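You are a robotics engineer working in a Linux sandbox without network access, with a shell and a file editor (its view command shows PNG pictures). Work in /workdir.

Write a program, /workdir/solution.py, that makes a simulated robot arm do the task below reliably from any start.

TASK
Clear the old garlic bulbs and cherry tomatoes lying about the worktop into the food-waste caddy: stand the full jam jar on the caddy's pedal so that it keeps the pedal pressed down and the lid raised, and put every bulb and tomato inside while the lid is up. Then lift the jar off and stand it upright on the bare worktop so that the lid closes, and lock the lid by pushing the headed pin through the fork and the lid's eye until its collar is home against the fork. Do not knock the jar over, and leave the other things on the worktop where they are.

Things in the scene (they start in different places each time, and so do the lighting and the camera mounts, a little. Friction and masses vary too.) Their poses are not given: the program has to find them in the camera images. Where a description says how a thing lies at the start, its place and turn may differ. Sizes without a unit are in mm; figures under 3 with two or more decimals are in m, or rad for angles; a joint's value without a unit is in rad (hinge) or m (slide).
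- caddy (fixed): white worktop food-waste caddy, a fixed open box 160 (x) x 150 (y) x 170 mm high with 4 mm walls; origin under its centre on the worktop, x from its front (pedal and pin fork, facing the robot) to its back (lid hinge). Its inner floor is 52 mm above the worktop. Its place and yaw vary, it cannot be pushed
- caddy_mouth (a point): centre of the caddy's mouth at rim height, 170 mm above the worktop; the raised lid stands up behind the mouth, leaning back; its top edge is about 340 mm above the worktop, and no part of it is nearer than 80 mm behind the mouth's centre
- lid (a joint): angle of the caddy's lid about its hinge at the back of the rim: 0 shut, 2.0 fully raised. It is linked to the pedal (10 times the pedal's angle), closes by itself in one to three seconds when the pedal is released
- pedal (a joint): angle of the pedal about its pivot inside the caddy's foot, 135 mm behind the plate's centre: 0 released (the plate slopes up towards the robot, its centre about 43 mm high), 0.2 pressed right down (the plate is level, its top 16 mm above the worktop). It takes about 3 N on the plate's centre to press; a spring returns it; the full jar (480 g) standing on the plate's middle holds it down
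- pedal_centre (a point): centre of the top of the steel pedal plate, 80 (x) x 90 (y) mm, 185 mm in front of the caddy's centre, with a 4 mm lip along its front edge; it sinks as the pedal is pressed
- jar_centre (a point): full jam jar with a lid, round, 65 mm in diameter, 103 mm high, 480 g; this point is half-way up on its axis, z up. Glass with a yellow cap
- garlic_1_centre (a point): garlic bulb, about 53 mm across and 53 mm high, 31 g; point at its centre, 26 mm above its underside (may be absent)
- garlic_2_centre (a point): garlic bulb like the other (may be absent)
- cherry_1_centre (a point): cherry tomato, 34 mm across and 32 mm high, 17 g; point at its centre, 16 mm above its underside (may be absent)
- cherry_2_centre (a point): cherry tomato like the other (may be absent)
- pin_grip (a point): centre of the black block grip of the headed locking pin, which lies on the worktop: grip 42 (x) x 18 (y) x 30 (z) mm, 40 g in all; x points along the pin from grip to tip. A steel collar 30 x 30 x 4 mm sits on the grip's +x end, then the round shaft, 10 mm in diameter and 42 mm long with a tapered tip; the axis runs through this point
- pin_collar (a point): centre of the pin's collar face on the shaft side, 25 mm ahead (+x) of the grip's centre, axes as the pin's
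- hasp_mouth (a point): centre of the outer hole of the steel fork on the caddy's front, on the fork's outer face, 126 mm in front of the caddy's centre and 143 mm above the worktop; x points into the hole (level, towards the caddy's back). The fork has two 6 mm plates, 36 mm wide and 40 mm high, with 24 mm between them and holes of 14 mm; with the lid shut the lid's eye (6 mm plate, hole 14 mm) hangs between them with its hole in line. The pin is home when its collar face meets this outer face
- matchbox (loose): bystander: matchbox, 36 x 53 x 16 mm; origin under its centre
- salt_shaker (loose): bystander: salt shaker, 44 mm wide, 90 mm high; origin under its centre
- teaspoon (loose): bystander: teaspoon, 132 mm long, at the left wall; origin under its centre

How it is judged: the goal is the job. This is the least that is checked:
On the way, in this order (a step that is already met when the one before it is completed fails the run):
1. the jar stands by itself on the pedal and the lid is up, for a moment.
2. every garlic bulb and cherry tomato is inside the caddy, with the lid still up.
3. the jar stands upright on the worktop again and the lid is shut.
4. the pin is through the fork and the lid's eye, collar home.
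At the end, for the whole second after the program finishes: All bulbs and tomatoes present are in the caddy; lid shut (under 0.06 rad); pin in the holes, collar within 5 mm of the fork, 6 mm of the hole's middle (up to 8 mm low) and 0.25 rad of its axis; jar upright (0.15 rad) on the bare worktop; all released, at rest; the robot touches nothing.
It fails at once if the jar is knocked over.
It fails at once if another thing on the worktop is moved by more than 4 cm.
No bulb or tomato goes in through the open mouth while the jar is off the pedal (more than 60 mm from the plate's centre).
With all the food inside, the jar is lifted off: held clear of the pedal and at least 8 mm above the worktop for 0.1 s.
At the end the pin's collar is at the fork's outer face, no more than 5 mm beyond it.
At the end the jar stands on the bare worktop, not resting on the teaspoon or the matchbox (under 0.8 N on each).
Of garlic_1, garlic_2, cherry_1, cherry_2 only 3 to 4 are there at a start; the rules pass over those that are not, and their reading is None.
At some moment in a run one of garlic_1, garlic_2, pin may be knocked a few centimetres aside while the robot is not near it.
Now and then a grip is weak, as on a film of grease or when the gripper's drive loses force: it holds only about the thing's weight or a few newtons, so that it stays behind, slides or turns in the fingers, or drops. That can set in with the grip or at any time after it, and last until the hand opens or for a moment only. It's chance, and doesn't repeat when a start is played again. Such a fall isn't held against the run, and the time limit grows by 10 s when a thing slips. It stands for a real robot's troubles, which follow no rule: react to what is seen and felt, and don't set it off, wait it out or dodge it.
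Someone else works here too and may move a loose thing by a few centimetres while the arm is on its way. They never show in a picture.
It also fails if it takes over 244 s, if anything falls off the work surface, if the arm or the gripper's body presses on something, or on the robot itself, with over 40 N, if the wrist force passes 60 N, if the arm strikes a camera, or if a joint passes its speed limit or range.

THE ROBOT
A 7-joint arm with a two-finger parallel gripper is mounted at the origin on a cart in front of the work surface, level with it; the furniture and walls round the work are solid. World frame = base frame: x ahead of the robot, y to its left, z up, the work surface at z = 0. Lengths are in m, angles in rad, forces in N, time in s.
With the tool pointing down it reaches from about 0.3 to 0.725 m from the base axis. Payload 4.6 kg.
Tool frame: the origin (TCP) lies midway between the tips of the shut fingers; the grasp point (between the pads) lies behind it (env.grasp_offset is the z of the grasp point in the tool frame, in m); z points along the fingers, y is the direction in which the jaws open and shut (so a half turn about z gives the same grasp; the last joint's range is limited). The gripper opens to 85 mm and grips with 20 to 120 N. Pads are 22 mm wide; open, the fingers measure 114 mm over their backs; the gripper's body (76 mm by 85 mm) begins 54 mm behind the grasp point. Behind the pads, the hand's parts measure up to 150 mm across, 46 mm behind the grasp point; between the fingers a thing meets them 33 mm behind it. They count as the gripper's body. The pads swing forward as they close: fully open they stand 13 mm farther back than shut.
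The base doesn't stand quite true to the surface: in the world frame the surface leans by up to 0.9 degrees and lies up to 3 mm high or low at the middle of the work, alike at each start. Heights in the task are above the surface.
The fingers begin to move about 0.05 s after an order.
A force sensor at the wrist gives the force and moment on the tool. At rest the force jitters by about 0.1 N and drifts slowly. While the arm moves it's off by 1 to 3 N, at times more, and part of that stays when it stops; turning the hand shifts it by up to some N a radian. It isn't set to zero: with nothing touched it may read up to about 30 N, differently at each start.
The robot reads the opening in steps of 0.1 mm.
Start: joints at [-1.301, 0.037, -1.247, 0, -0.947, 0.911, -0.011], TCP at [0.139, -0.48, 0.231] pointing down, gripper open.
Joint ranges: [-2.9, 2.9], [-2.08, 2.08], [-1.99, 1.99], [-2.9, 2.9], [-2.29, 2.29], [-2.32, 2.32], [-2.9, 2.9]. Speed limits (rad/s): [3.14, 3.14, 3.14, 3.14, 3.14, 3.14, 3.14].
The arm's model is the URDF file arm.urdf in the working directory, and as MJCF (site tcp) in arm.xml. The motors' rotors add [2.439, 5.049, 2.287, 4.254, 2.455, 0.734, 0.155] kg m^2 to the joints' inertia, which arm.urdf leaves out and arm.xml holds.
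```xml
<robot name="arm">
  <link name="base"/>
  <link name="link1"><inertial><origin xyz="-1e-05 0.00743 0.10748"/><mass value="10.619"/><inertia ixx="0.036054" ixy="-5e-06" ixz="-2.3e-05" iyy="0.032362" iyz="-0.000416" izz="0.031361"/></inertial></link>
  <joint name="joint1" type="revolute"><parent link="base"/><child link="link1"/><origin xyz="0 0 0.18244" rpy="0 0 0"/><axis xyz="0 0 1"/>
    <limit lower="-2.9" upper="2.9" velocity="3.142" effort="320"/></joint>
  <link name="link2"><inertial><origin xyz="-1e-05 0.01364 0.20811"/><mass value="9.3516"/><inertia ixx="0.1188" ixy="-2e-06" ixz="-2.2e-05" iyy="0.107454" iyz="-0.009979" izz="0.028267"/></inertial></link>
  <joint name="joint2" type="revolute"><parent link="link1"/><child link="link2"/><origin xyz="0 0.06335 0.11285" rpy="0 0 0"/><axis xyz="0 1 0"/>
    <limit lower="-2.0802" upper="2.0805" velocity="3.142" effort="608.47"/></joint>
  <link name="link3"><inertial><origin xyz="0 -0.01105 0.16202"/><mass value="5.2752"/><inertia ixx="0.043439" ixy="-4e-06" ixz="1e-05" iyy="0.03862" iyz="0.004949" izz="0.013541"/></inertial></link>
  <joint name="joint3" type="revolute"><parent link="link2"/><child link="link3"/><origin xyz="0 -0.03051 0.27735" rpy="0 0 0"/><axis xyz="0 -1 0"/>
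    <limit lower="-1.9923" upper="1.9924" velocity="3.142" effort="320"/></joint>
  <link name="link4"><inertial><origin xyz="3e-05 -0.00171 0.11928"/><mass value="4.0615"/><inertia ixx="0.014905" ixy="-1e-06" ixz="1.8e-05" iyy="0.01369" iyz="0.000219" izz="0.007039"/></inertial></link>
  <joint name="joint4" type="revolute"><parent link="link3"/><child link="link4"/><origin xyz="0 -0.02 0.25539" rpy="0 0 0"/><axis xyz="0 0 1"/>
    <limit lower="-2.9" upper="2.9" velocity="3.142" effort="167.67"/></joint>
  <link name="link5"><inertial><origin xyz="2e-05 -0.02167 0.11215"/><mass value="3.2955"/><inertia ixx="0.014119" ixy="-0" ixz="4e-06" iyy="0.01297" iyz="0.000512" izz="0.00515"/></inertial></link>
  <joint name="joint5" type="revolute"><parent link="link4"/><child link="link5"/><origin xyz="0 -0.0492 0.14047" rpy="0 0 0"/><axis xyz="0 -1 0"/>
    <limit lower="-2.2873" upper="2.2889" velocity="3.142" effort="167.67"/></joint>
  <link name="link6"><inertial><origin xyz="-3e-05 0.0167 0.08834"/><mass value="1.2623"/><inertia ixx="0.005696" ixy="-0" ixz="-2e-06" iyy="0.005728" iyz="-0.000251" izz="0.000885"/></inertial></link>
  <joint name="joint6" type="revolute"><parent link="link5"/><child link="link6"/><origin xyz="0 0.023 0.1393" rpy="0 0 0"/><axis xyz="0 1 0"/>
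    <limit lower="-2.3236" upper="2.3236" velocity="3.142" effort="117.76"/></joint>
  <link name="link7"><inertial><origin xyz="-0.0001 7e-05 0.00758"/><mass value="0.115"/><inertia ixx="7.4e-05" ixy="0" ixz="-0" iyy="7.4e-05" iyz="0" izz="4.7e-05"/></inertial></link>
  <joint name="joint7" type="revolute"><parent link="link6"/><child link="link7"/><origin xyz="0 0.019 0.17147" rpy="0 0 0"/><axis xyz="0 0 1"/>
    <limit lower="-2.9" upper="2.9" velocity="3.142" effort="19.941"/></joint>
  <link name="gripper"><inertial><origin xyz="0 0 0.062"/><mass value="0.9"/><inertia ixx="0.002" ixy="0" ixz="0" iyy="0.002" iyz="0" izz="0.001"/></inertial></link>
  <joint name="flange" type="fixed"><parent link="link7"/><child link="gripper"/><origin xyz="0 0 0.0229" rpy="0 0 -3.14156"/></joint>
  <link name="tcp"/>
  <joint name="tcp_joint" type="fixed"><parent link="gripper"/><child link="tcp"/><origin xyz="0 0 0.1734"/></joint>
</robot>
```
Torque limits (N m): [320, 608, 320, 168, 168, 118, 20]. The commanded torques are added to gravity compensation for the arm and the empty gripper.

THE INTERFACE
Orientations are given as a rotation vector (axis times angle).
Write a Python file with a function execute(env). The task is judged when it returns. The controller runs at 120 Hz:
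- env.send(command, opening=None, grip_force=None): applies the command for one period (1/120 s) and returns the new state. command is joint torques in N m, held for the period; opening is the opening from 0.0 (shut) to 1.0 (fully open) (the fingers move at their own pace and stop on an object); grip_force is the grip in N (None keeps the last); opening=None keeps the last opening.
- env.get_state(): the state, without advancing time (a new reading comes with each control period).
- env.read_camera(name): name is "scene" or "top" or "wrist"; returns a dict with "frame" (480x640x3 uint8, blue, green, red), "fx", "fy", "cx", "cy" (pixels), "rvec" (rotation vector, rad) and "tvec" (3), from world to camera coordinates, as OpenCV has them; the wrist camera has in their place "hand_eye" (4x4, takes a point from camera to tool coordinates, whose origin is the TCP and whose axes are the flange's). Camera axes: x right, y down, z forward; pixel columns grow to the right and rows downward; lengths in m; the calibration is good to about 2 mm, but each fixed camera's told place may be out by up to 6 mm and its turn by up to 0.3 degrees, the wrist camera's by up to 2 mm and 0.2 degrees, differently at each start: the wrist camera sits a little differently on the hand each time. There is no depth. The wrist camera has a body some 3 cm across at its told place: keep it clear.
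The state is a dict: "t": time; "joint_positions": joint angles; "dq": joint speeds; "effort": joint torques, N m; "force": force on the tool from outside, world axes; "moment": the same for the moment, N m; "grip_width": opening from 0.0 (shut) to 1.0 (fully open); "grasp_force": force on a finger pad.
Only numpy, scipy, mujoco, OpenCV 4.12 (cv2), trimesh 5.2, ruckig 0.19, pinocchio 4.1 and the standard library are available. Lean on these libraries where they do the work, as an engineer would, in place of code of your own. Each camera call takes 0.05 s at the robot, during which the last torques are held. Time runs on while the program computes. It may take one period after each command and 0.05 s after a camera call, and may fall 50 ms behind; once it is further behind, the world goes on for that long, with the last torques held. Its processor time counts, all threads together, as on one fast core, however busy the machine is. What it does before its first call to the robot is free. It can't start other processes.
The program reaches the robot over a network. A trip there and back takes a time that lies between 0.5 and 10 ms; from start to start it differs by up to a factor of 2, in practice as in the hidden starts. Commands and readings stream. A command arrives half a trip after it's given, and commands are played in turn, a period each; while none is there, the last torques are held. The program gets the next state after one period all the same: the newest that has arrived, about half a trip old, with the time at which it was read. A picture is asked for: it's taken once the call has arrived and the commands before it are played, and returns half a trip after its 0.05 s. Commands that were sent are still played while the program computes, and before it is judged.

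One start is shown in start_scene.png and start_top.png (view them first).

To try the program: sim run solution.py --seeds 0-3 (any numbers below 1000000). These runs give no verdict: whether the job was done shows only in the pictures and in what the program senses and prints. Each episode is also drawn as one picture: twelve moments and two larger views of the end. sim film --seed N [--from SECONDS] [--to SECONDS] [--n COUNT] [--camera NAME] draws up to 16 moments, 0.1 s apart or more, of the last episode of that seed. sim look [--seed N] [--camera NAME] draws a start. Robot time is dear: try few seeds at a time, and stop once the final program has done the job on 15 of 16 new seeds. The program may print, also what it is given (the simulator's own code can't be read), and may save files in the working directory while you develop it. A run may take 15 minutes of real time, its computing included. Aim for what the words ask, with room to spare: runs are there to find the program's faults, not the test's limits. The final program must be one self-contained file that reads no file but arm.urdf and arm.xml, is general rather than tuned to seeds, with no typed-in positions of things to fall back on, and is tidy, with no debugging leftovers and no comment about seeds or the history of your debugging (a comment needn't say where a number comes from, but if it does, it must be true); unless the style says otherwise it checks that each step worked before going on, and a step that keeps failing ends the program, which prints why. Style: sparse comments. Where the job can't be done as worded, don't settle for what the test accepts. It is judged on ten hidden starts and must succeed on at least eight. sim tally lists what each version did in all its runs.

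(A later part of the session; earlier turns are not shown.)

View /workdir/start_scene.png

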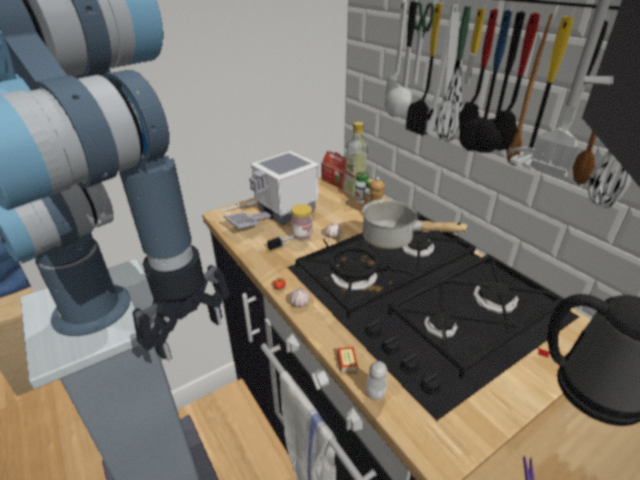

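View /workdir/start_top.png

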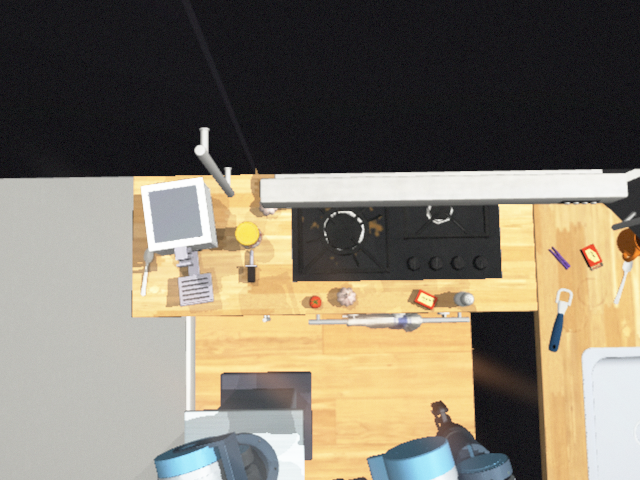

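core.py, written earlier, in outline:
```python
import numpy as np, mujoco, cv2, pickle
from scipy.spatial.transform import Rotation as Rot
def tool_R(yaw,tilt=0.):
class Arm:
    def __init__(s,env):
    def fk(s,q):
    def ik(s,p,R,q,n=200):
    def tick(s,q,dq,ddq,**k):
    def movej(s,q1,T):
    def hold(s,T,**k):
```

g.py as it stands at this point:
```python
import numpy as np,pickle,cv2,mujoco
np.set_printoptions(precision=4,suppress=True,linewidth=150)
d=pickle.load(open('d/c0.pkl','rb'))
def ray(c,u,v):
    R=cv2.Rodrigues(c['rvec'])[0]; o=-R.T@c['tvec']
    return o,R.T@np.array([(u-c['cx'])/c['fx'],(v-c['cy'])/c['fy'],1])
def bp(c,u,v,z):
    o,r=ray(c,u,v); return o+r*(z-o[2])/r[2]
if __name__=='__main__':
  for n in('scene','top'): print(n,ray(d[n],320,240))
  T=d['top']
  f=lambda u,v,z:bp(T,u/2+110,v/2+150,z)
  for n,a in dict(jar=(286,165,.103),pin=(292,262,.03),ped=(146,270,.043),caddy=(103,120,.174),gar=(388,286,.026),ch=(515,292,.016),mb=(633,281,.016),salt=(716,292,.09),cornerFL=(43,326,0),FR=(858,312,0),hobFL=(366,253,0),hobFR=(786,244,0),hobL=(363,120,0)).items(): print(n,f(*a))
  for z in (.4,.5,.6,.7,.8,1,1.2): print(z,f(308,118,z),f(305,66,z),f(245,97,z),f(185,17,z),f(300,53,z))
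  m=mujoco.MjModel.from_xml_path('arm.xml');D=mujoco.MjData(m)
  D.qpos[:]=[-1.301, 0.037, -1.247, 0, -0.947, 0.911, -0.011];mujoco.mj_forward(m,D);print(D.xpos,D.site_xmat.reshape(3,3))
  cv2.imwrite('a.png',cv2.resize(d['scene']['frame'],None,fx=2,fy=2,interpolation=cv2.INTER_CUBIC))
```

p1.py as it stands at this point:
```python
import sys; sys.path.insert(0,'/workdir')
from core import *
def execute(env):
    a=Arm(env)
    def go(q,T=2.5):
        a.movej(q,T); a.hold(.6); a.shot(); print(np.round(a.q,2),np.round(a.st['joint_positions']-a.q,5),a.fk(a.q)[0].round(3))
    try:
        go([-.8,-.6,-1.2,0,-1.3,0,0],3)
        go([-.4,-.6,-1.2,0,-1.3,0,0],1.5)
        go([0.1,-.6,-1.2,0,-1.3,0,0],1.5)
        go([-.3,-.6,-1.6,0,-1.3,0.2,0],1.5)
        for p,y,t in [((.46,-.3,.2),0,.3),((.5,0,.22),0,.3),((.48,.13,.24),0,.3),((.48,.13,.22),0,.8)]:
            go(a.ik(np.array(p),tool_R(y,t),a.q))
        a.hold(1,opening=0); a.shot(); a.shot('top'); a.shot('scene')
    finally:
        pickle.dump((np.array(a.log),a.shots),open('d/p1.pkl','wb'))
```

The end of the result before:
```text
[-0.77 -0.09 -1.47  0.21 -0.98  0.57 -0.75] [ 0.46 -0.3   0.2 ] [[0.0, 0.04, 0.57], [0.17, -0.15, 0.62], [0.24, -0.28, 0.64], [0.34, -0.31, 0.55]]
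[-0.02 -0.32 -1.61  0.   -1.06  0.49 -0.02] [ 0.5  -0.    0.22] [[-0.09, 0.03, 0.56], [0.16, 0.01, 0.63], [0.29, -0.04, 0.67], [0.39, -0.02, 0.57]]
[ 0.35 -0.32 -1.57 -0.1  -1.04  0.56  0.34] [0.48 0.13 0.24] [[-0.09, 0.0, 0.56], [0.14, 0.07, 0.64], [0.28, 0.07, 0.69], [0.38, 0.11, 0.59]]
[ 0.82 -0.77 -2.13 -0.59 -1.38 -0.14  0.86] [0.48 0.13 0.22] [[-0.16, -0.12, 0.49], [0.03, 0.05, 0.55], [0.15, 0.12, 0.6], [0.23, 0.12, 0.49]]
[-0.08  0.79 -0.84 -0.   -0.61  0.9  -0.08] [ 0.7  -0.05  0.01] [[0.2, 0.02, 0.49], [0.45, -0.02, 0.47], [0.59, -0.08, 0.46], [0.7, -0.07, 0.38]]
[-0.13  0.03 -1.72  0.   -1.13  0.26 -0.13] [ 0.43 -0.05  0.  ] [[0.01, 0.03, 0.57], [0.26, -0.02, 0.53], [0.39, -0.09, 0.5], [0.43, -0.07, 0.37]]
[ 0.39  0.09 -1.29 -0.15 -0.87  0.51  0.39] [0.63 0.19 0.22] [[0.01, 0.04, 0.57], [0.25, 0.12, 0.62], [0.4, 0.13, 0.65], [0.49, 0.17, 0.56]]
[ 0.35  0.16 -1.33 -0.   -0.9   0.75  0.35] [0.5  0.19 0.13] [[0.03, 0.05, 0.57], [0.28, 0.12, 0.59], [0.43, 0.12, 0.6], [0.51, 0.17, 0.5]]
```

```bash
cd /workdir; sed -i 's/\[((.46,-.3,.2),0,.3),((.5,0,.22),0,.3),((.48,.13,.24),0,.3),((.48,.13,.22),0,.8)\]/[((.46,-.3,.2),-.5,.3),((.55,0,.2),0,.3),((.5,.13,.24),0.2,.3),((.52,.13,.22),0.2,.65)]/' p1.py; sim run p1.py --seeds 2; cat > v.py <<'E'
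import pickle,cv2,sys,numpy as np
L,S=pickle.load(open(sys.argv[1],'rb'))[:2]
im=[c['frame'].copy() for c in S][:9]
while len(im)%3: im.append(im[0]*0)
cv2.imwrite('a.png',np.vstack([np.hstack(im[i:i+3]) for i in range(0,len(im),3)]))
E
python v.py d/p1.pkl
```

View /workdir/a.png

```text
seed 2: ran (25.73 s)
  peaks (forces smoothed over 0.04 s; joint_speed as a share of its limit): {'wrist_N': 0.99, 'joint_speed': 0.2}
  printed:
    [-0.8 -0.6 -1.2  0.  -1.3  0.   0. ] [ 1.3e-04 -8.0e-05 -3.0e-05  5.0e-05 -7.0e-05 -3.1e-04 -1.0e-05] [ 0.385 -0.388  0.687]
    [-0.4 -0.6 -1.2  0.  -1.3  0.   0. ] [ 7.1e-04 -9.0e-05 -4.0e-05  4.0e-05 -5.0e-05 -3.2e-04 -0.0e+00] [ 0.506 -0.208  0.687]
    [ 0.1 -0.6 -1.2  0.  -1.3  0.   0. ] [ 8.8e-04 -8.0e-05 -5.0e-05  3.0e-05 -6.0e-05 -3.4e-04 -0.0e+00] [0.543 0.06  0.687]
    [-0.3 -0.6 -1.6  0.  -1.3  0.2  0. ] [-6.9e-04  1.5e-04 -3.5e-04  5.0e-05  3.0e-05  3.3e-04 -1.0e-05] [ 0.48  -0.143  0.351]
    [-0.62 -0.16 -1.52  0.04 -1.01  0.47 -0.12] [-1.4e-04  1.2e-04  8.0e-05  3.0e-05  9.0e-05  1.7e-04 -7.0e-05] [ 0.46 -0.3   0.2 ]
    [-0.01 -0.16 -1.52  0.   -1.01  0.47 -0.01] [ 2.2e-04 -1.0e-05  5.0e-05 -2.0e-05  3.0e-05  0.0e+00  3.0e-05] [ 0.55 -0.    0.2 ]
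    [ 0.26 -0.27 -1.53 -0.02 -1.02  0.56  0.06] [ 1.2e-04 -4.0e-05 -3.0e-05 -2.0e-05  1.0e-05  5.0e-05  3.0e-05] [0.5  0.13 0.24]
    [ 0.28 -0.56 -1.88 -0.05 -1.23 -0.06  0.09] [-0.0e+00 -1.1e-04 -1.6e-04 -1.0e-05 -6.0e-05 -3.6e-04  1.0e-05] [0.52 0.13 0.22]
seed 2 drawn, picture: /workdir/pics/film_2_2.png
1 run
```

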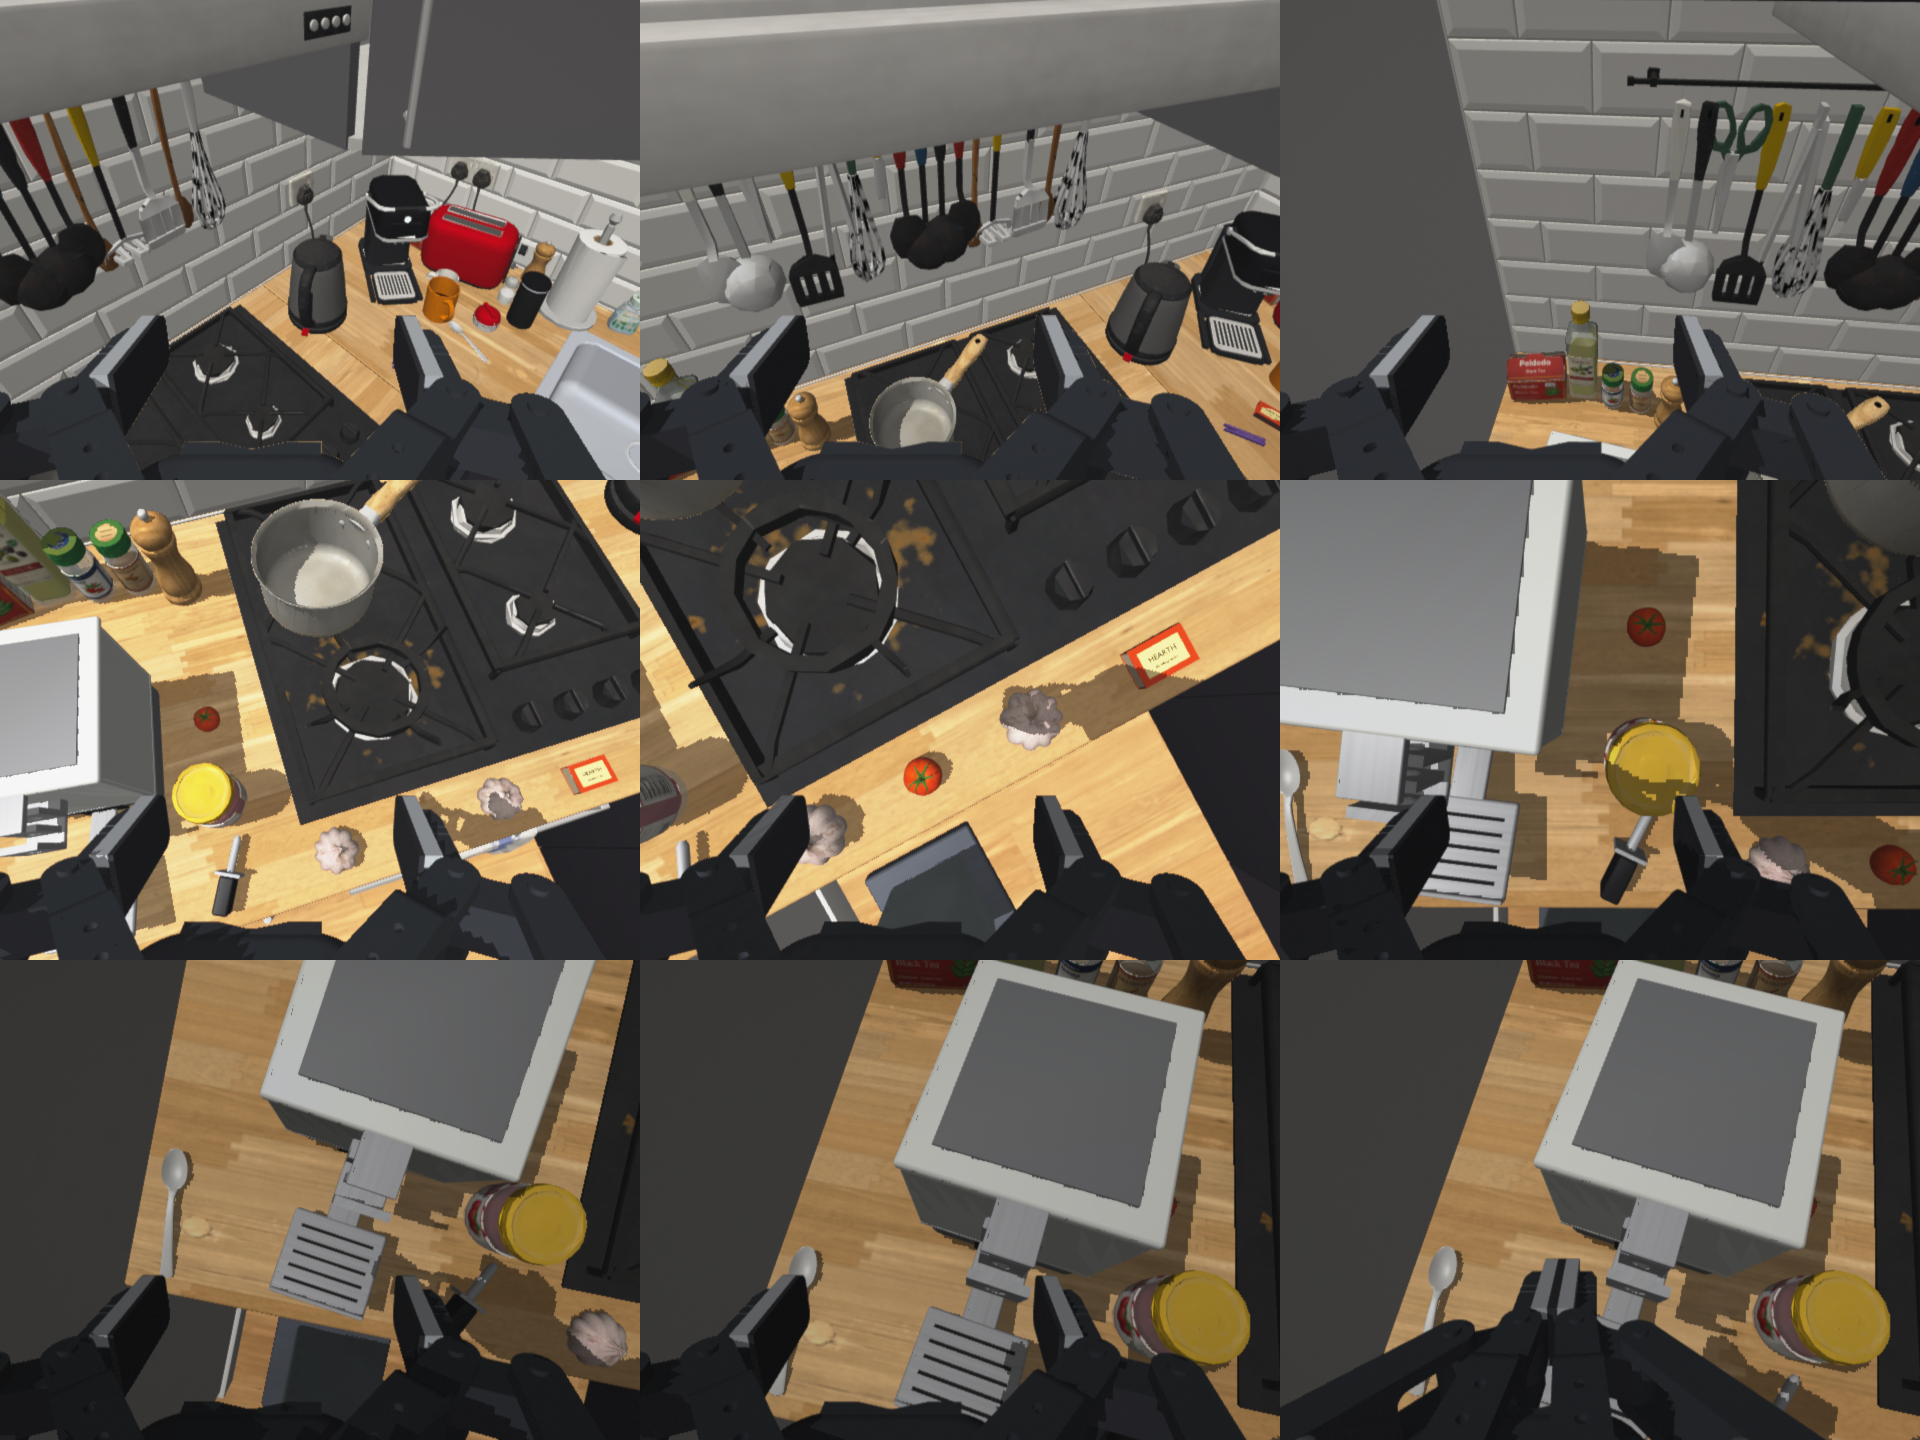

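```bash
cd /workdir; cat > g1.py <<'E'
import pickle,cv2,numpy as np
np.set_printoptions(precision=4,suppress=True,linewidth=170)
L,S=pickle.load(open('d/p1.pkl','rb'))
def ray(c,u,v): return c['o'],c['R']@np.array([(u-c['cx'])/c['fx'],(v-c['cy'])/c['fy'],1])
def tri(*obs):
    A=np.zeros((3,3));b=np.zeros(3)
    for i,u,v in obs:
        o,r=ray(S[i],u,v);r=r/np.linalg.norm(r);P=np.eye(3)-np.outer(r,r);A+=P;b+=P@o
    return np.linalg.solve(A,b)
def yline(*obs):
    A=[];b=[]
    for i,u,v in obs:
        o,r=ray(S[i],u,v);n=np.array([r[2],-r[0]]);n/=np.linalg.norm(n);A.append(n);b.append(n@o[[0,2]])
    return np.linalg.lstsq(np.array(A),np.array(b),rcond=None)[0],np.array(A)
if __name__=='__main__':
  print([c['o'] for c in S])
  print('hood',yline((0,0,122),(0,355,43),(1,0,192),(1,640,85),(2,640,125),(10,0,0))[0],yline((0,0,122),(0,355,43),(1,0,192),(1,640,85)))
  T=S[9]; 
  print('panelFL',tri((6,299,113),(7,292,184)),'FR',tri((6,502,182),(7,500,245),(5,224,232),(3,78,284)),'BR',tri((7,536,63),(3,79,154)))
  print('lidFR',tri((6,520,219),(7,524,286),(5,257,273),(3,98,302)),'FL',tri((6,261,133),(7,254,204)))
  print('wallcorner',tri((6,127,319),(7,130,400)))
  e=L[:,22:29]-L[:,1:8]
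  print(abs(e).max(0), np.unique(np.diff(L[:,0]).round(3),return_counts=True))
  import matplotlib; matplotlib.use('Agg'); import matplotlib.pyplot as P
  f,a=P.subplots(3,figsize=(16,11)); a[0].plot(L[:,0],e); a[1].plot(L[:,0],L[:,15:22]); a[2].plot(L[:,0],L[:,36:39]); P.savefig('a.png')
E
python g1.py; python -c "
import pickle,cv2,numpy as np
L,S=pickle.load(open('d/p1.pkl','rb'))
cv2.imwrite('b.png',np.hstack([cv2.resize(S[6]['frame'][130:380,240:460],None,fx=4,fy=4,interpolation=cv2.INTER_CUBIC),cv2.resize(S[7]['frame'][200:450,230:450],None,fx=4,fy=4,interpolation=cv2.INTER_CUBIC)]))"
```

View /workdir/b.png

```text
[array([ 0.2971, -0.3202,  0.8096]), array([ 0.3984, -0.179 ,  0.8096]), array([0.4354, 0.034 , 0.8096]), array([ 0.4544, -0.1514,  0.5136]), array([ 0.4826, -0.3303,  0.3611]), array([ 0.5843, -0.0155,  0.3612]), array([0.5367, 0.1215, 0.4011]), array([0.5006, 0.1101, 0.3831]), array([0.5006, 0.1101, 0.3831]), array([ 0.4116, -0.178 ,  1.7528]), array([ 0.0569, -0.973 ,  0.7522])]
hood [0.0798 0.9164] (array([0.5772, 0.7283]), array([[-0.2779, -0.9606],
       [-0.2795, -0.9601],
       [-0.4139, -0.9103],
       [-0.4139, -0.9103]]))
panelFL [0.6003 0.1474 0.1765] FR [0.5841 0.0281 0.1807] BR [0.7117 0.0125 0.182 ]
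lidFR [0.5649 0.0137 0.1791] FL [0.5864 0.1678 0.1693]
wallcorner [0.4745 0.1981 0.203 ]
[0.0042 0.0032 0.0051 0.0022 0.0036 0.0094 0.0066] (array([0.008, 0.058, 0.067]), array([2850,    7,    4]))
Traceback (most recent call last):
  File "/workdir/g1.py", line 24, in <module>
    import matplotlib; matplotlib.use('Agg'); import matplotlib.pyplot as P
    ^^^^^^^^^^^^^^^^^
ModuleNotFoundError: No module named 'matplotlib'
```

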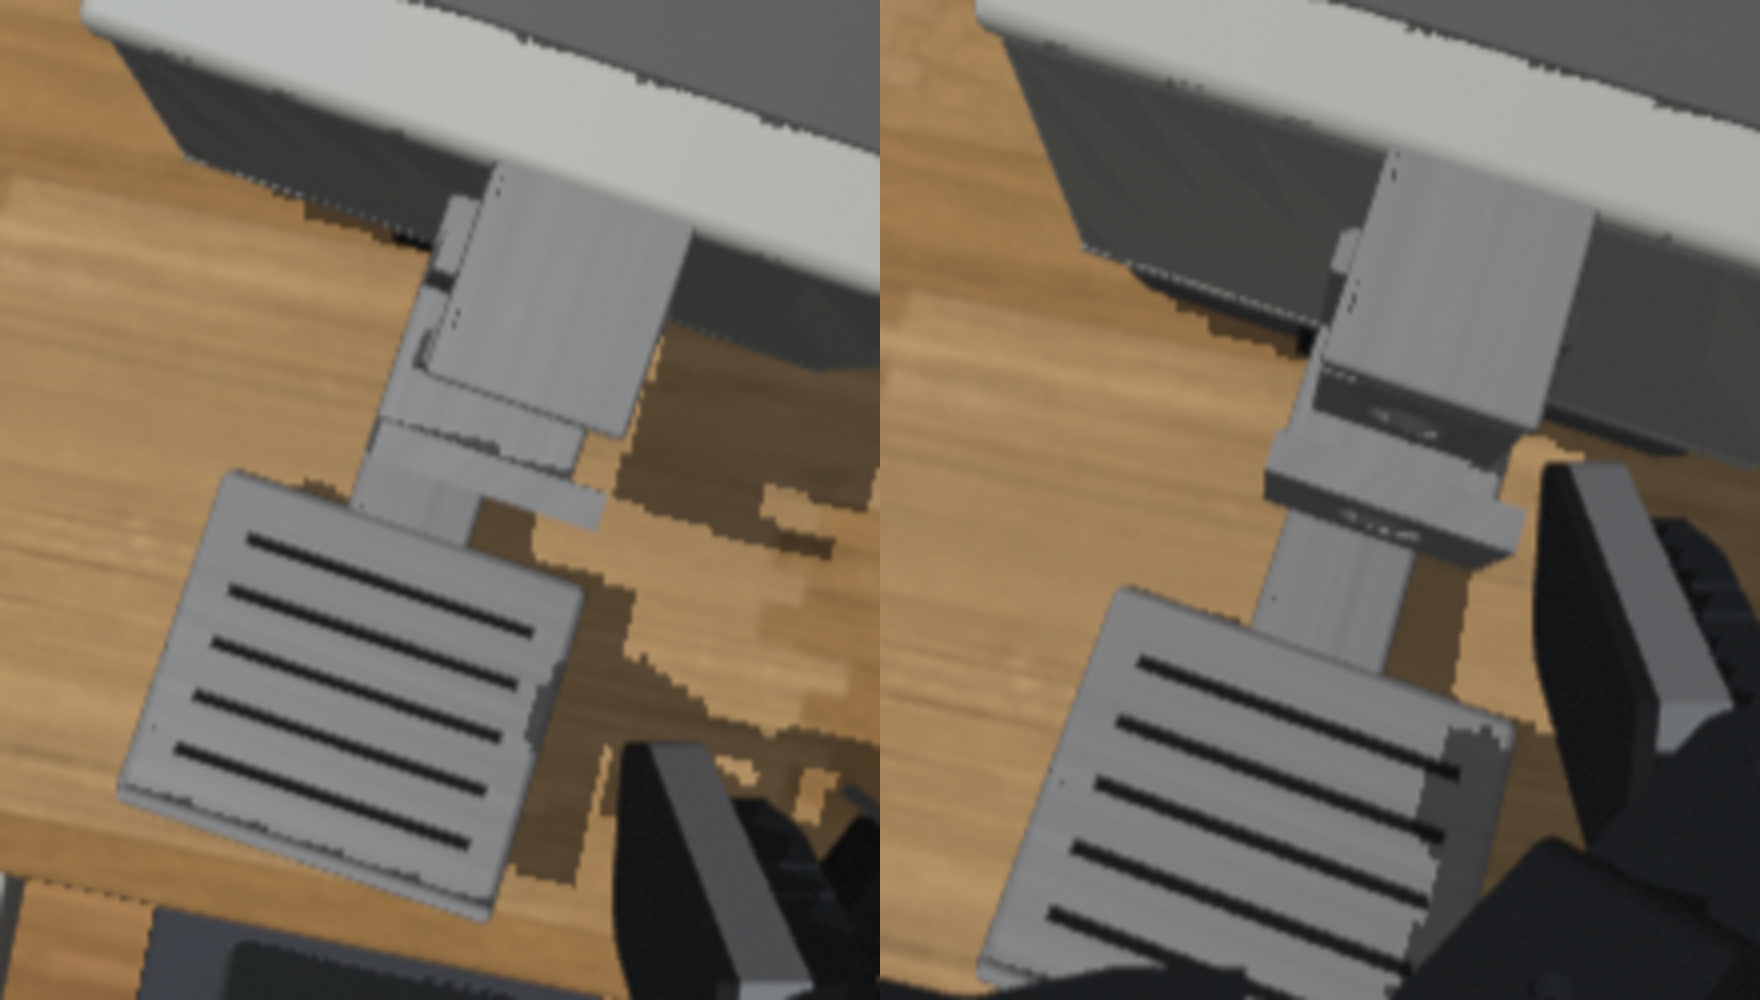

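```bash
cd /workdir; cat > pl.py <<'E'
import numpy as np,cv2
C=[(0,0,255),(0,160,0),(255,0,0),(0,160,200),(200,0,200),(200,160,0),(0,0,0)]
def plot(t,Ys,f='a.png',W=1700,H=300):
    out=[]
    for Y in Ys:
        Y=Y.reshape(len(t),-1); im=np.full((H,W,3),255,np.uint8); lo,hi=Y.min(),Y.max()+1e-12
        x=(t-t[0])/(t[-1]-t[0])*(W-70)+65
        for v in np.linspace(lo,hi,6):
            y=int(H-10-(v-lo)/(hi-lo)*(H-25)); cv2.line(im,(65,y),(W,y),(220,)*3); cv2.putText(im,'%.4g'%v,(0,y),0,.4,(0,0,0))
        for v in np.linspace(t[0],t[-1],15): cv2.putText(im,'%.1f'%v,(int((v-t[0])/(t[-1]-t[0])*(W-70)+55),H-1),0,.4,(0,0,0))
        for k in range(Y.shape[1]): cv2.polylines(im,[np.c_[x,H-10-(Y[:,k]-lo)/(hi-lo)*(H-25)].astype(np.int32)],False,C[k%7],1,cv2.LINE_AA)
        out.append(im)
    cv2.imwrite(f,np.vstack(out))
E
python - <<'E'
from g1 import *
from pl import plot
import mujoco
m=mujoco.MjModel.from_xml_path('arm.xml');m.opt.gravity[:]=0;d=mujoco.MjData(m)
from scipy.signal import savgol_filter as sg
q=L[:,22:29];dq=sg(L[:,29:36],15,2,axis=0);dd=sg(L[:,29:36],15,2,deriv=1,delta=1/120,axis=0);tau=sg(L[:,15:22],15,2,axis=0)
r=[]
for i in range(len(L)):
    d.qpos[:]=q[i];d.qvel[:]=dq[i];d.qacc[:]=dd[i];mujoco.mj_inverse(m,d);r.append(tau[i]-d.qfrc_inverse)
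r=np.array(r)
for j in range(7):
    k=abs(dq[:,j])>.01
    A=np.c_[np.sign(dq[k,j]),dq[k,j],np.ones(k.sum()),dd[k,j]];x=np.linalg.lstsq(A,r[k,j],rcond=None)[0];print(j,k.sum(),x,(r[k,j]-A@x).std())
print('noise',q[-60:].std(0),L[-60:,29:36].std(0))
plot(L[:,0],[q-L[:,1:8],L[:,8:15],r,L[:,36:39],L[:,39]])
E
```

View /workdir/a.png

```text
0 1729 [ 3.1074  3.0132 -0.0015  0.0276] 0.02616006054384097
1 1083 [ 4.7205  3.4892 -0.0163  0.253 ] 0.18099331921620848
2 970 [ 4.2092  2.0691 -0.0324 -0.0973] 0.08502118648591304
3 675 [ 1.92    1.2368 -0.0004  0.1614] 0.02101236065750522
4 855 [ 1.9067  1.1451 -0.     -0.0062] 0.015778809543675606
5 1185 [ 1.4421  0.7756 -0.0002 -0.0095] 0.010012983015683938
6 859 [ 0.224   0.0997 -0.0002  0.008 ] 0.0008914475545675174
noise [0. 0. 0. 0. 0. 0. 0.] [0.0004 0.0004 0.0004 0.0005 0.0005 0.0004 0.0004]
```

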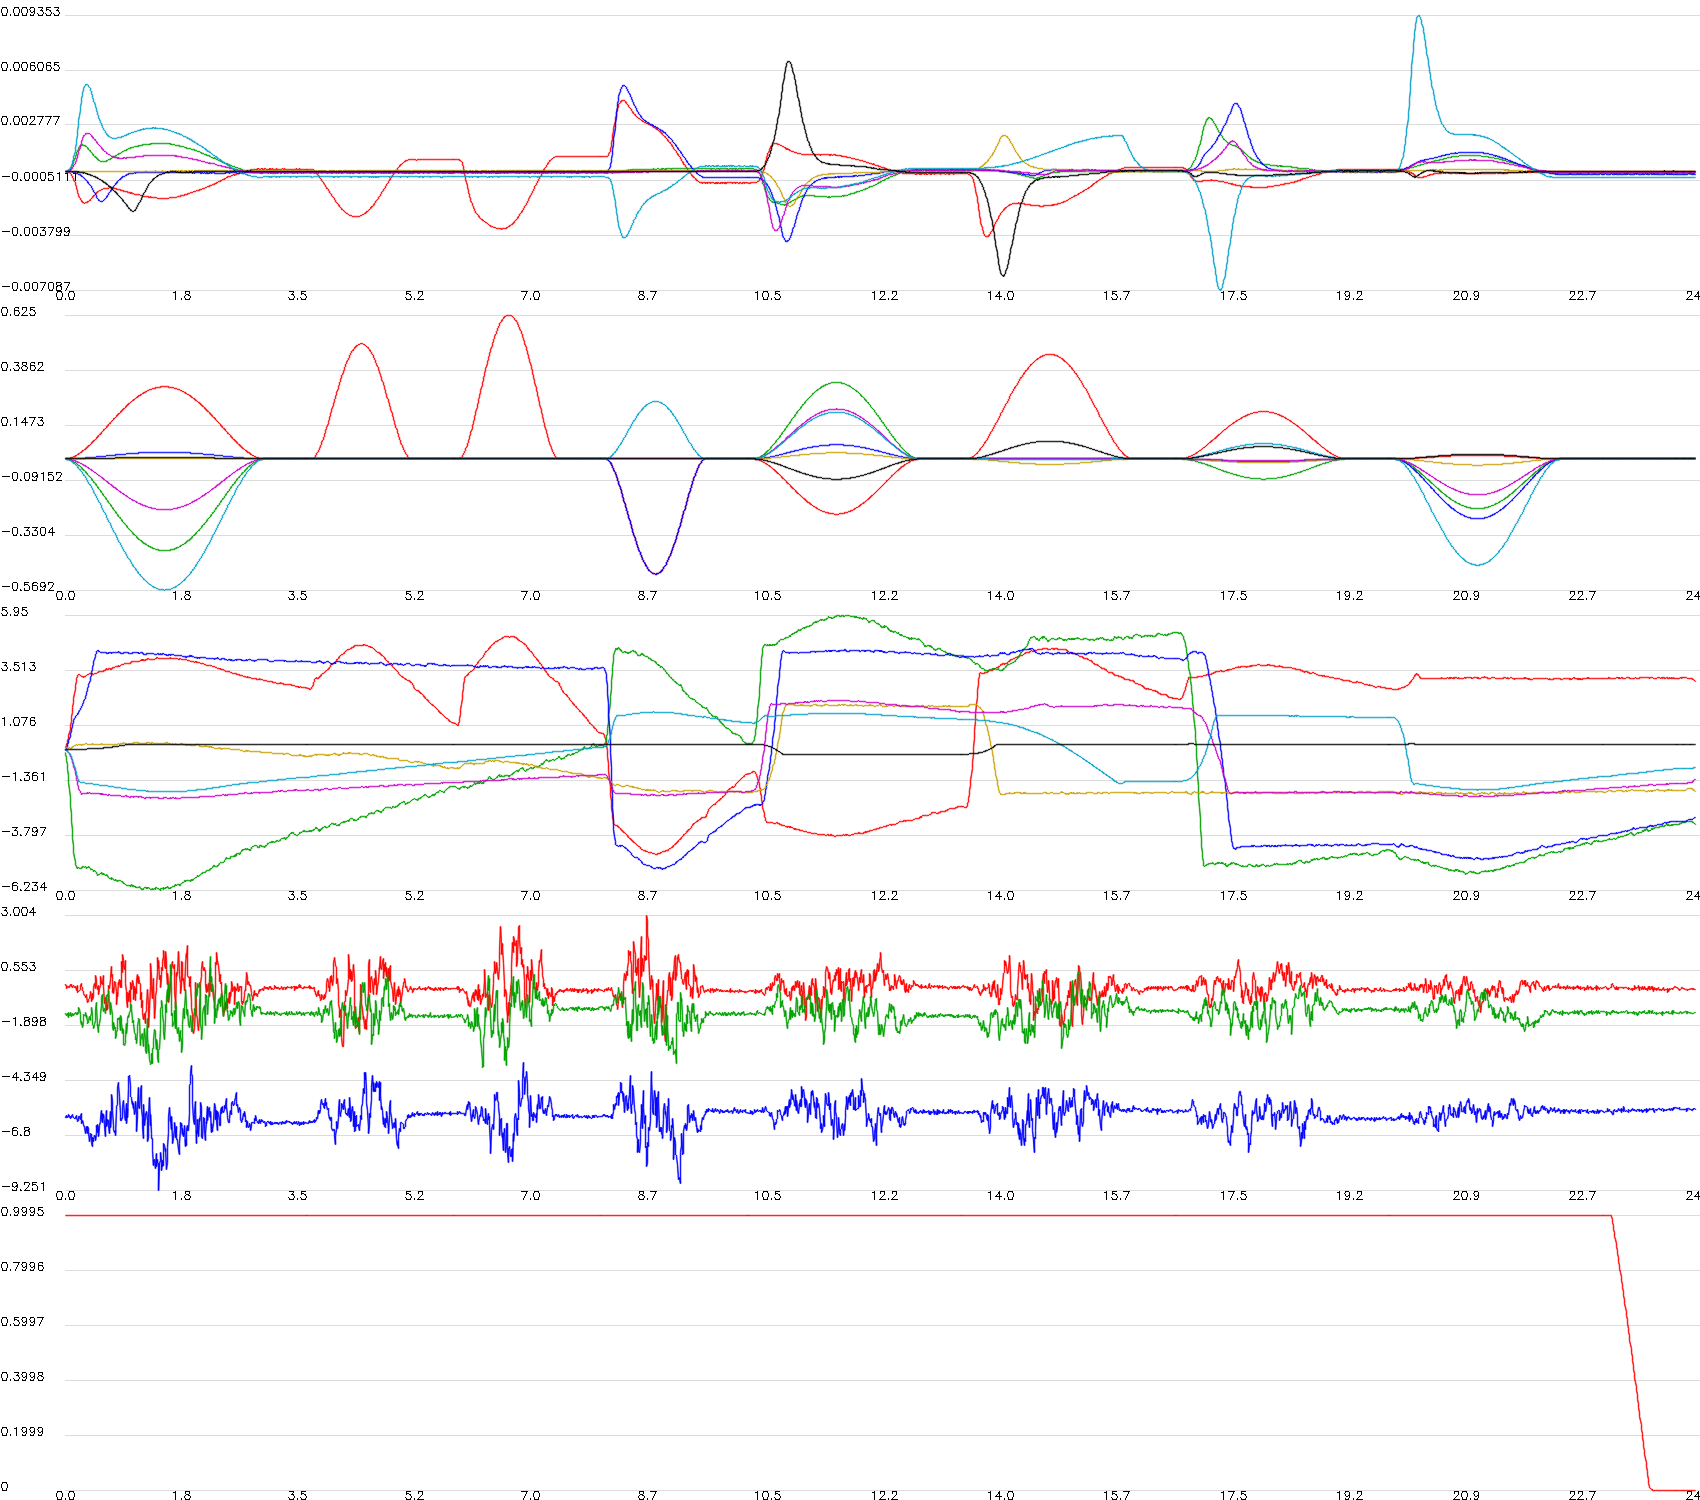

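```bash
cd /workdir; cat > core.py <<'E'
import numpy as np, mujoco, cv2, pickle, ruckig
from scipy.spatial.transform import Rotation
DT=1/120
COULOMB = np.array([3.1, 4.7, 4.2, 1.9, 1.9, 1.44, 0.22])
VISCOUS = np.array([3.0, 3.4, 2.0, 1.2, 1.1, 0.78, 0.10])
def rotvec(v): return cv2.Rodrigues(np.array(v,float))[0]
def hand_rotation(pose):
    c,s=np.cos(pose[3]),np.sin(pose[3])
    return rotvec([pose[5],-pose[4],0])@np.array([[c,s,0],[s,-c,0],[0,0,-1]])
def pose_at(p,yaw,lean=(0,0)): return np.r_[p,yaw,lean].astype(float)
class Arm:
    def __init__(s,env):
        s.env=env; s.m=mujoco.MjModel.from_xml_path('arm.xml'); s.m.opt.gravity[:]=0; s.d=mujoco.MjData(s.m)
        s.st=env.get_state(); s.q=np.array(s.st['joint_positions']); s.dq=np.zeros(7); s.I=np.zeros(7); s.log=[]; s.shots=[]
        p,R=s.fk(s.q); s.pose=pose_at(p,np.arctan2(R[1,0],R[0,0]),R[:2,2]); s.c=s.q[4]-.76*s.q[2]; s.F=np.array(s.st['force'])
    def fk(s,q):
        s.d.qpos[:]=q; mujoco.mj_kinematics(s.m,s.d); return s.d.site_xpos[0].copy(), s.d.site_xmat[0].reshape(3,3).copy()
    def ik(s,pose,q,n=3):
        q=q.copy(); J=np.zeros((7,7)); J[6,[2,4]]=.76,-1; R=hand_rotation(pose)
        for _ in range(n):
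            pp,RR=s.fk(q); mujoco.mj_comPos(s.m,s.d); mujoco.mj_jacSite(s.m,s.d,J[:3],J[3:6],0)
            E=R@RR.T
            e=np.r_[pose[:3]-pp,.5*(E-E.T)[[2,0,1],[1,2,0]],q[4]-.76*q[2]-s.c]
            dq=np.linalg.solve(J.T@J+1e-6*np.eye(7),J.T@e); q+=dq*min(1,.2/(abs(dq).max()+1e-9))
        return q
    def tick(s,pose,**k):
        q=s.ik(pose,s.q); dq=(q-s.q)/DT; ddq=np.clip((dq-s.dq)/DT,-10,10)
        st=s.st; s.d.qpos[:]=q; s.d.qvel[:]=dq; mujoco.mj_forward(s.m,s.d)
        lag=1.5*DT
        e=q-dq*lag-st['joint_positions']; de=dq-ddq*lag-st['dq']
        s.I+=e*DT*1200
        a=ddq+300*e+28*de+s.I; tau=np.zeros(7); mujoco.mj_mulM(s.m,s.d,tau,a); tau+=s.d.qfrc_bias+VISCOUS*dq+.9*COULOMB*np.tanh((dq+3*e)/.003)
        s.st=s.env.send(tau,**k); s.q=q; s.dq=dq; s.pose=np.array(pose); s.F+=.25*(s.st['force']-s.F)
        s.log.append(np.r_[s.st['t'],q,dq,tau,s.st['joint_positions'],s.st['dq'],s.st['force'],s.st['grip_width'],s.st['grasp_force'],ddq])
    def move(s,goal,v=.35,lim=20):
        inp=ruckig.InputParameter(6); inp.current_position=s.pose; inp.target_position=goal
        sc=np.array([1,1,1,4,2.5,2.5]); inp.max_velocity=v*sc; inp.max_acceleration=.8*sc; inp.max_jerk=5*sc; inp.synchronization=ruckig.Synchronization.Phase
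        tr=ruckig.Trajectory(6); ruckig.Ruckig(6).calculate(inp,tr); F0=s.F.copy()
        for t in np.arange(DT,tr.duration+DT,DT):
            s.tick(np.array(tr.at_time(t)[0]))
            if np.linalg.norm(s.F-F0)>lim: return False
        return True
    def hold(s,T,**k):
        for i in range(int(T/DT)): s.tick(s.pose,**k)
    def shot(s,name='wrist'):
        s.hold(.25); s.st=s.env.send(np.zeros(7))
        c=s.env.read_camera(name); s.st=s.env.get_state()
        if name=='wrist':
            p,R=s.fk(s.st['joint_positions']); c['R']=R@c['hand_eye'][:3,:3]; c['o']=p+R@c['hand_eye'][:3,3]; c['tcp']=(p,R)
        else:
            c['R']=cv2.Rodrigues(c['rvec'])[0].T; c['o']=-c['R']@c['tvec']
        s.shots.append(c)
VIEWS=[((.43,-.33,.21),-.3,(.22,-.15)),((.53,-.07,.21),0,(.3,0)),((.55,.13,.24),0,(.45,.1)),((.60,.15,.23),-1.3,(.15,0)),((.60,.11,.23),1.4,(.15,0.05)),((.55,.12,.25),2.8,(.1,0))]
E
cat > p2.py <<'E'
import sys; sys.path.insert(0,'/workdir')
from core import *
def execute(env):
    a=Arm(env); tag='%.0f'%(env.read_camera('top')['tvec'][0]*-1e4)
    try:
        a.shot('top'); a.shot('scene')
        for v in VIEWS: a.move(pose_at(*v)); a.shot()
        if PROBE:
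            a.hold(.1,opening=0)
            for p in PROBE:
                a.move(pose_at([*p[:2],.22],0)); a.move(pose_at([*p[:2],p[2]+.012],0),.2); a.hold(.4)
                ok=a.move(pose_at([*p[:2],p[2]-.012],0),.008,3); print(ok,a.fk(a.st['joint_positions'])[0].round(5),a.pose[2]); a.move(pose_at([*p[:2],.22],0),lim=30)
    finally:
        pickle.dump((np.array(a.log),a.shots),open(f'd/s{tag}.pkl','wb')); print(tag)
PROBE=[(.43,.23,0),(.65,.085,.18),(.72,-.09,0),(.43,-.075,0),(.45,-.42,0)]
E
python - <<'E'
from core import *
from g import bp
import pickle
L,S=pickle.load(open('d/p1.pkl','rb'))
T=S[9]; R=T['R']
im=T['frame'].copy()
for p in [(.43,.23,0),(.65,.085,.18),(.72,-.09,0),(.43,-.075,0),(.45,-.42,0)]:
    for c in (S[3],):
        x=c['R'].T@(np.array(p)-c['o']); cv2.circle(c['frame'],(int(x[0]/x[2]*c['fx']+c['cx']),int(x[1]/x[2]*c['fx']+c['cy'])),4,(255,0,0),-1)
    c=S[6];x=c['R'].T@(np.array(p)-c['o']); cv2.circle(c['frame'],(int(x[0]/x[2]*c['fx']+c['cx']),int(x[1]/x[2]*c['fx']+c['cy'])),4,(255,0,0),-1)
cv2.imwrite('a.png',np.hstack([S[3]['frame'],S[6]['frame']]))
class E:
    def get_state(s): return dict(force=np.zeros(3),joint_positions=np.array([-1.301, 0.037, -1.247, 0, -0.947, 0.911, -0.011]))
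a=Arm(E()); q=a.q; P=a.pose
for v in VIEWS+[((.72,-.09,.22),0),((.69,-.05,.21),-1.57),((.69,-.05,.21),-1.57,(.25,0)),((.43,.23,0),0)]:
    g=pose_at(*v)
    for u in np.linspace(0,1,30): q=a.ik(P+(g-P)*u,q)
    P=g; print(q.round(2),a.fk(q)[0].round(3),a.d.xpos[3:7].round(2).tolist())
E
```

View /workdir/a.png

```text
[-0.69 -0.11 -1.43  0.02 -1.09  0.47 -0.38] [ 0.43 -0.33  0.21] [[-0.0, 0.05, 0.57], [0.18, -0.13, 0.63], [0.25, -0.25, 0.67], [0.34, -0.29, 0.56]]
[-0.19 -0.17 -1.48  0.06 -1.13  0.4  -0.19] [ 0.53 -0.07  0.21] [[-0.04, 0.04, 0.57], [0.2, -0.03, 0.63], [0.32, -0.1, 0.67], [0.42, -0.09, 0.56]]
[ 0.22 -0.25 -1.53 -0.   -1.16  0.23  0.22] [0.55 0.13 0.24] [[-0.07, 0.02, 0.56], [0.17, 0.05, 0.64], [0.31, 0.03, 0.68], [0.39, 0.08, 0.57]]
[ 0.27  0.24 -1.08 -0.04 -0.82  0.87  1.56] [0.6  0.15 0.23] [[0.05, 0.05, 0.57], [0.3, 0.09, 0.63], [0.44, 0.08, 0.67], [0.55, 0.13, 0.59]]
[ 0.15  0.2  -1.11  0.03 -0.84  0.83 -1.24] [0.6  0.11 0.23] [[0.05, 0.04, 0.57], [0.3, 0.06, 0.63], [0.44, 0.03, 0.67], [0.55, 0.07, 0.59]]
[ 0.22  0.12 -1.15 -0.02 -0.87  0.91 -2.58] [0.55 0.12 0.25] [[0.02, 0.04, 0.57], [0.27, 0.07, 0.65], [0.41, 0.06, 0.69], [0.52, 0.1, 0.62]]
[-0.13  0.84 -0.44  0.   -0.33  1.53 -0.13] [ 0.72 -0.09  0.22] [[0.21, 0.01, 0.48], [0.45, -0.05, 0.55], [0.58, -0.11, 0.59], [0.72, -0.11, 0.59]]
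[-0.08  0.67 -0.65  0.   -0.49  1.33  1.49] [ 0.69 -0.05  0.21] [[0.18, 0.02, 0.51], [0.42, -0.02, 0.58], [0.55, -0.08, 0.61], [0.69, -0.07, 0.58]]
[-0.1   0.35 -1.01  0.02 -0.76  0.77  1.48] [ 0.69 -0.05  0.21] [[0.1, 0.02, 0.56], [0.34, -0.02, 0.61], [0.48, -0.08, 0.64], [0.6, -0.07, 0.57]]
[ 0.48  0.22 -1.51 -0.   -1.15  0.26  0.48] [ 0.43  0.23 -0.  ] [[0.04, 0.06, 0.57], [0.27, 0.16, 0.52], [0.42, 0.18, 0.5], [0.44, 0.21, 0.37]]
```

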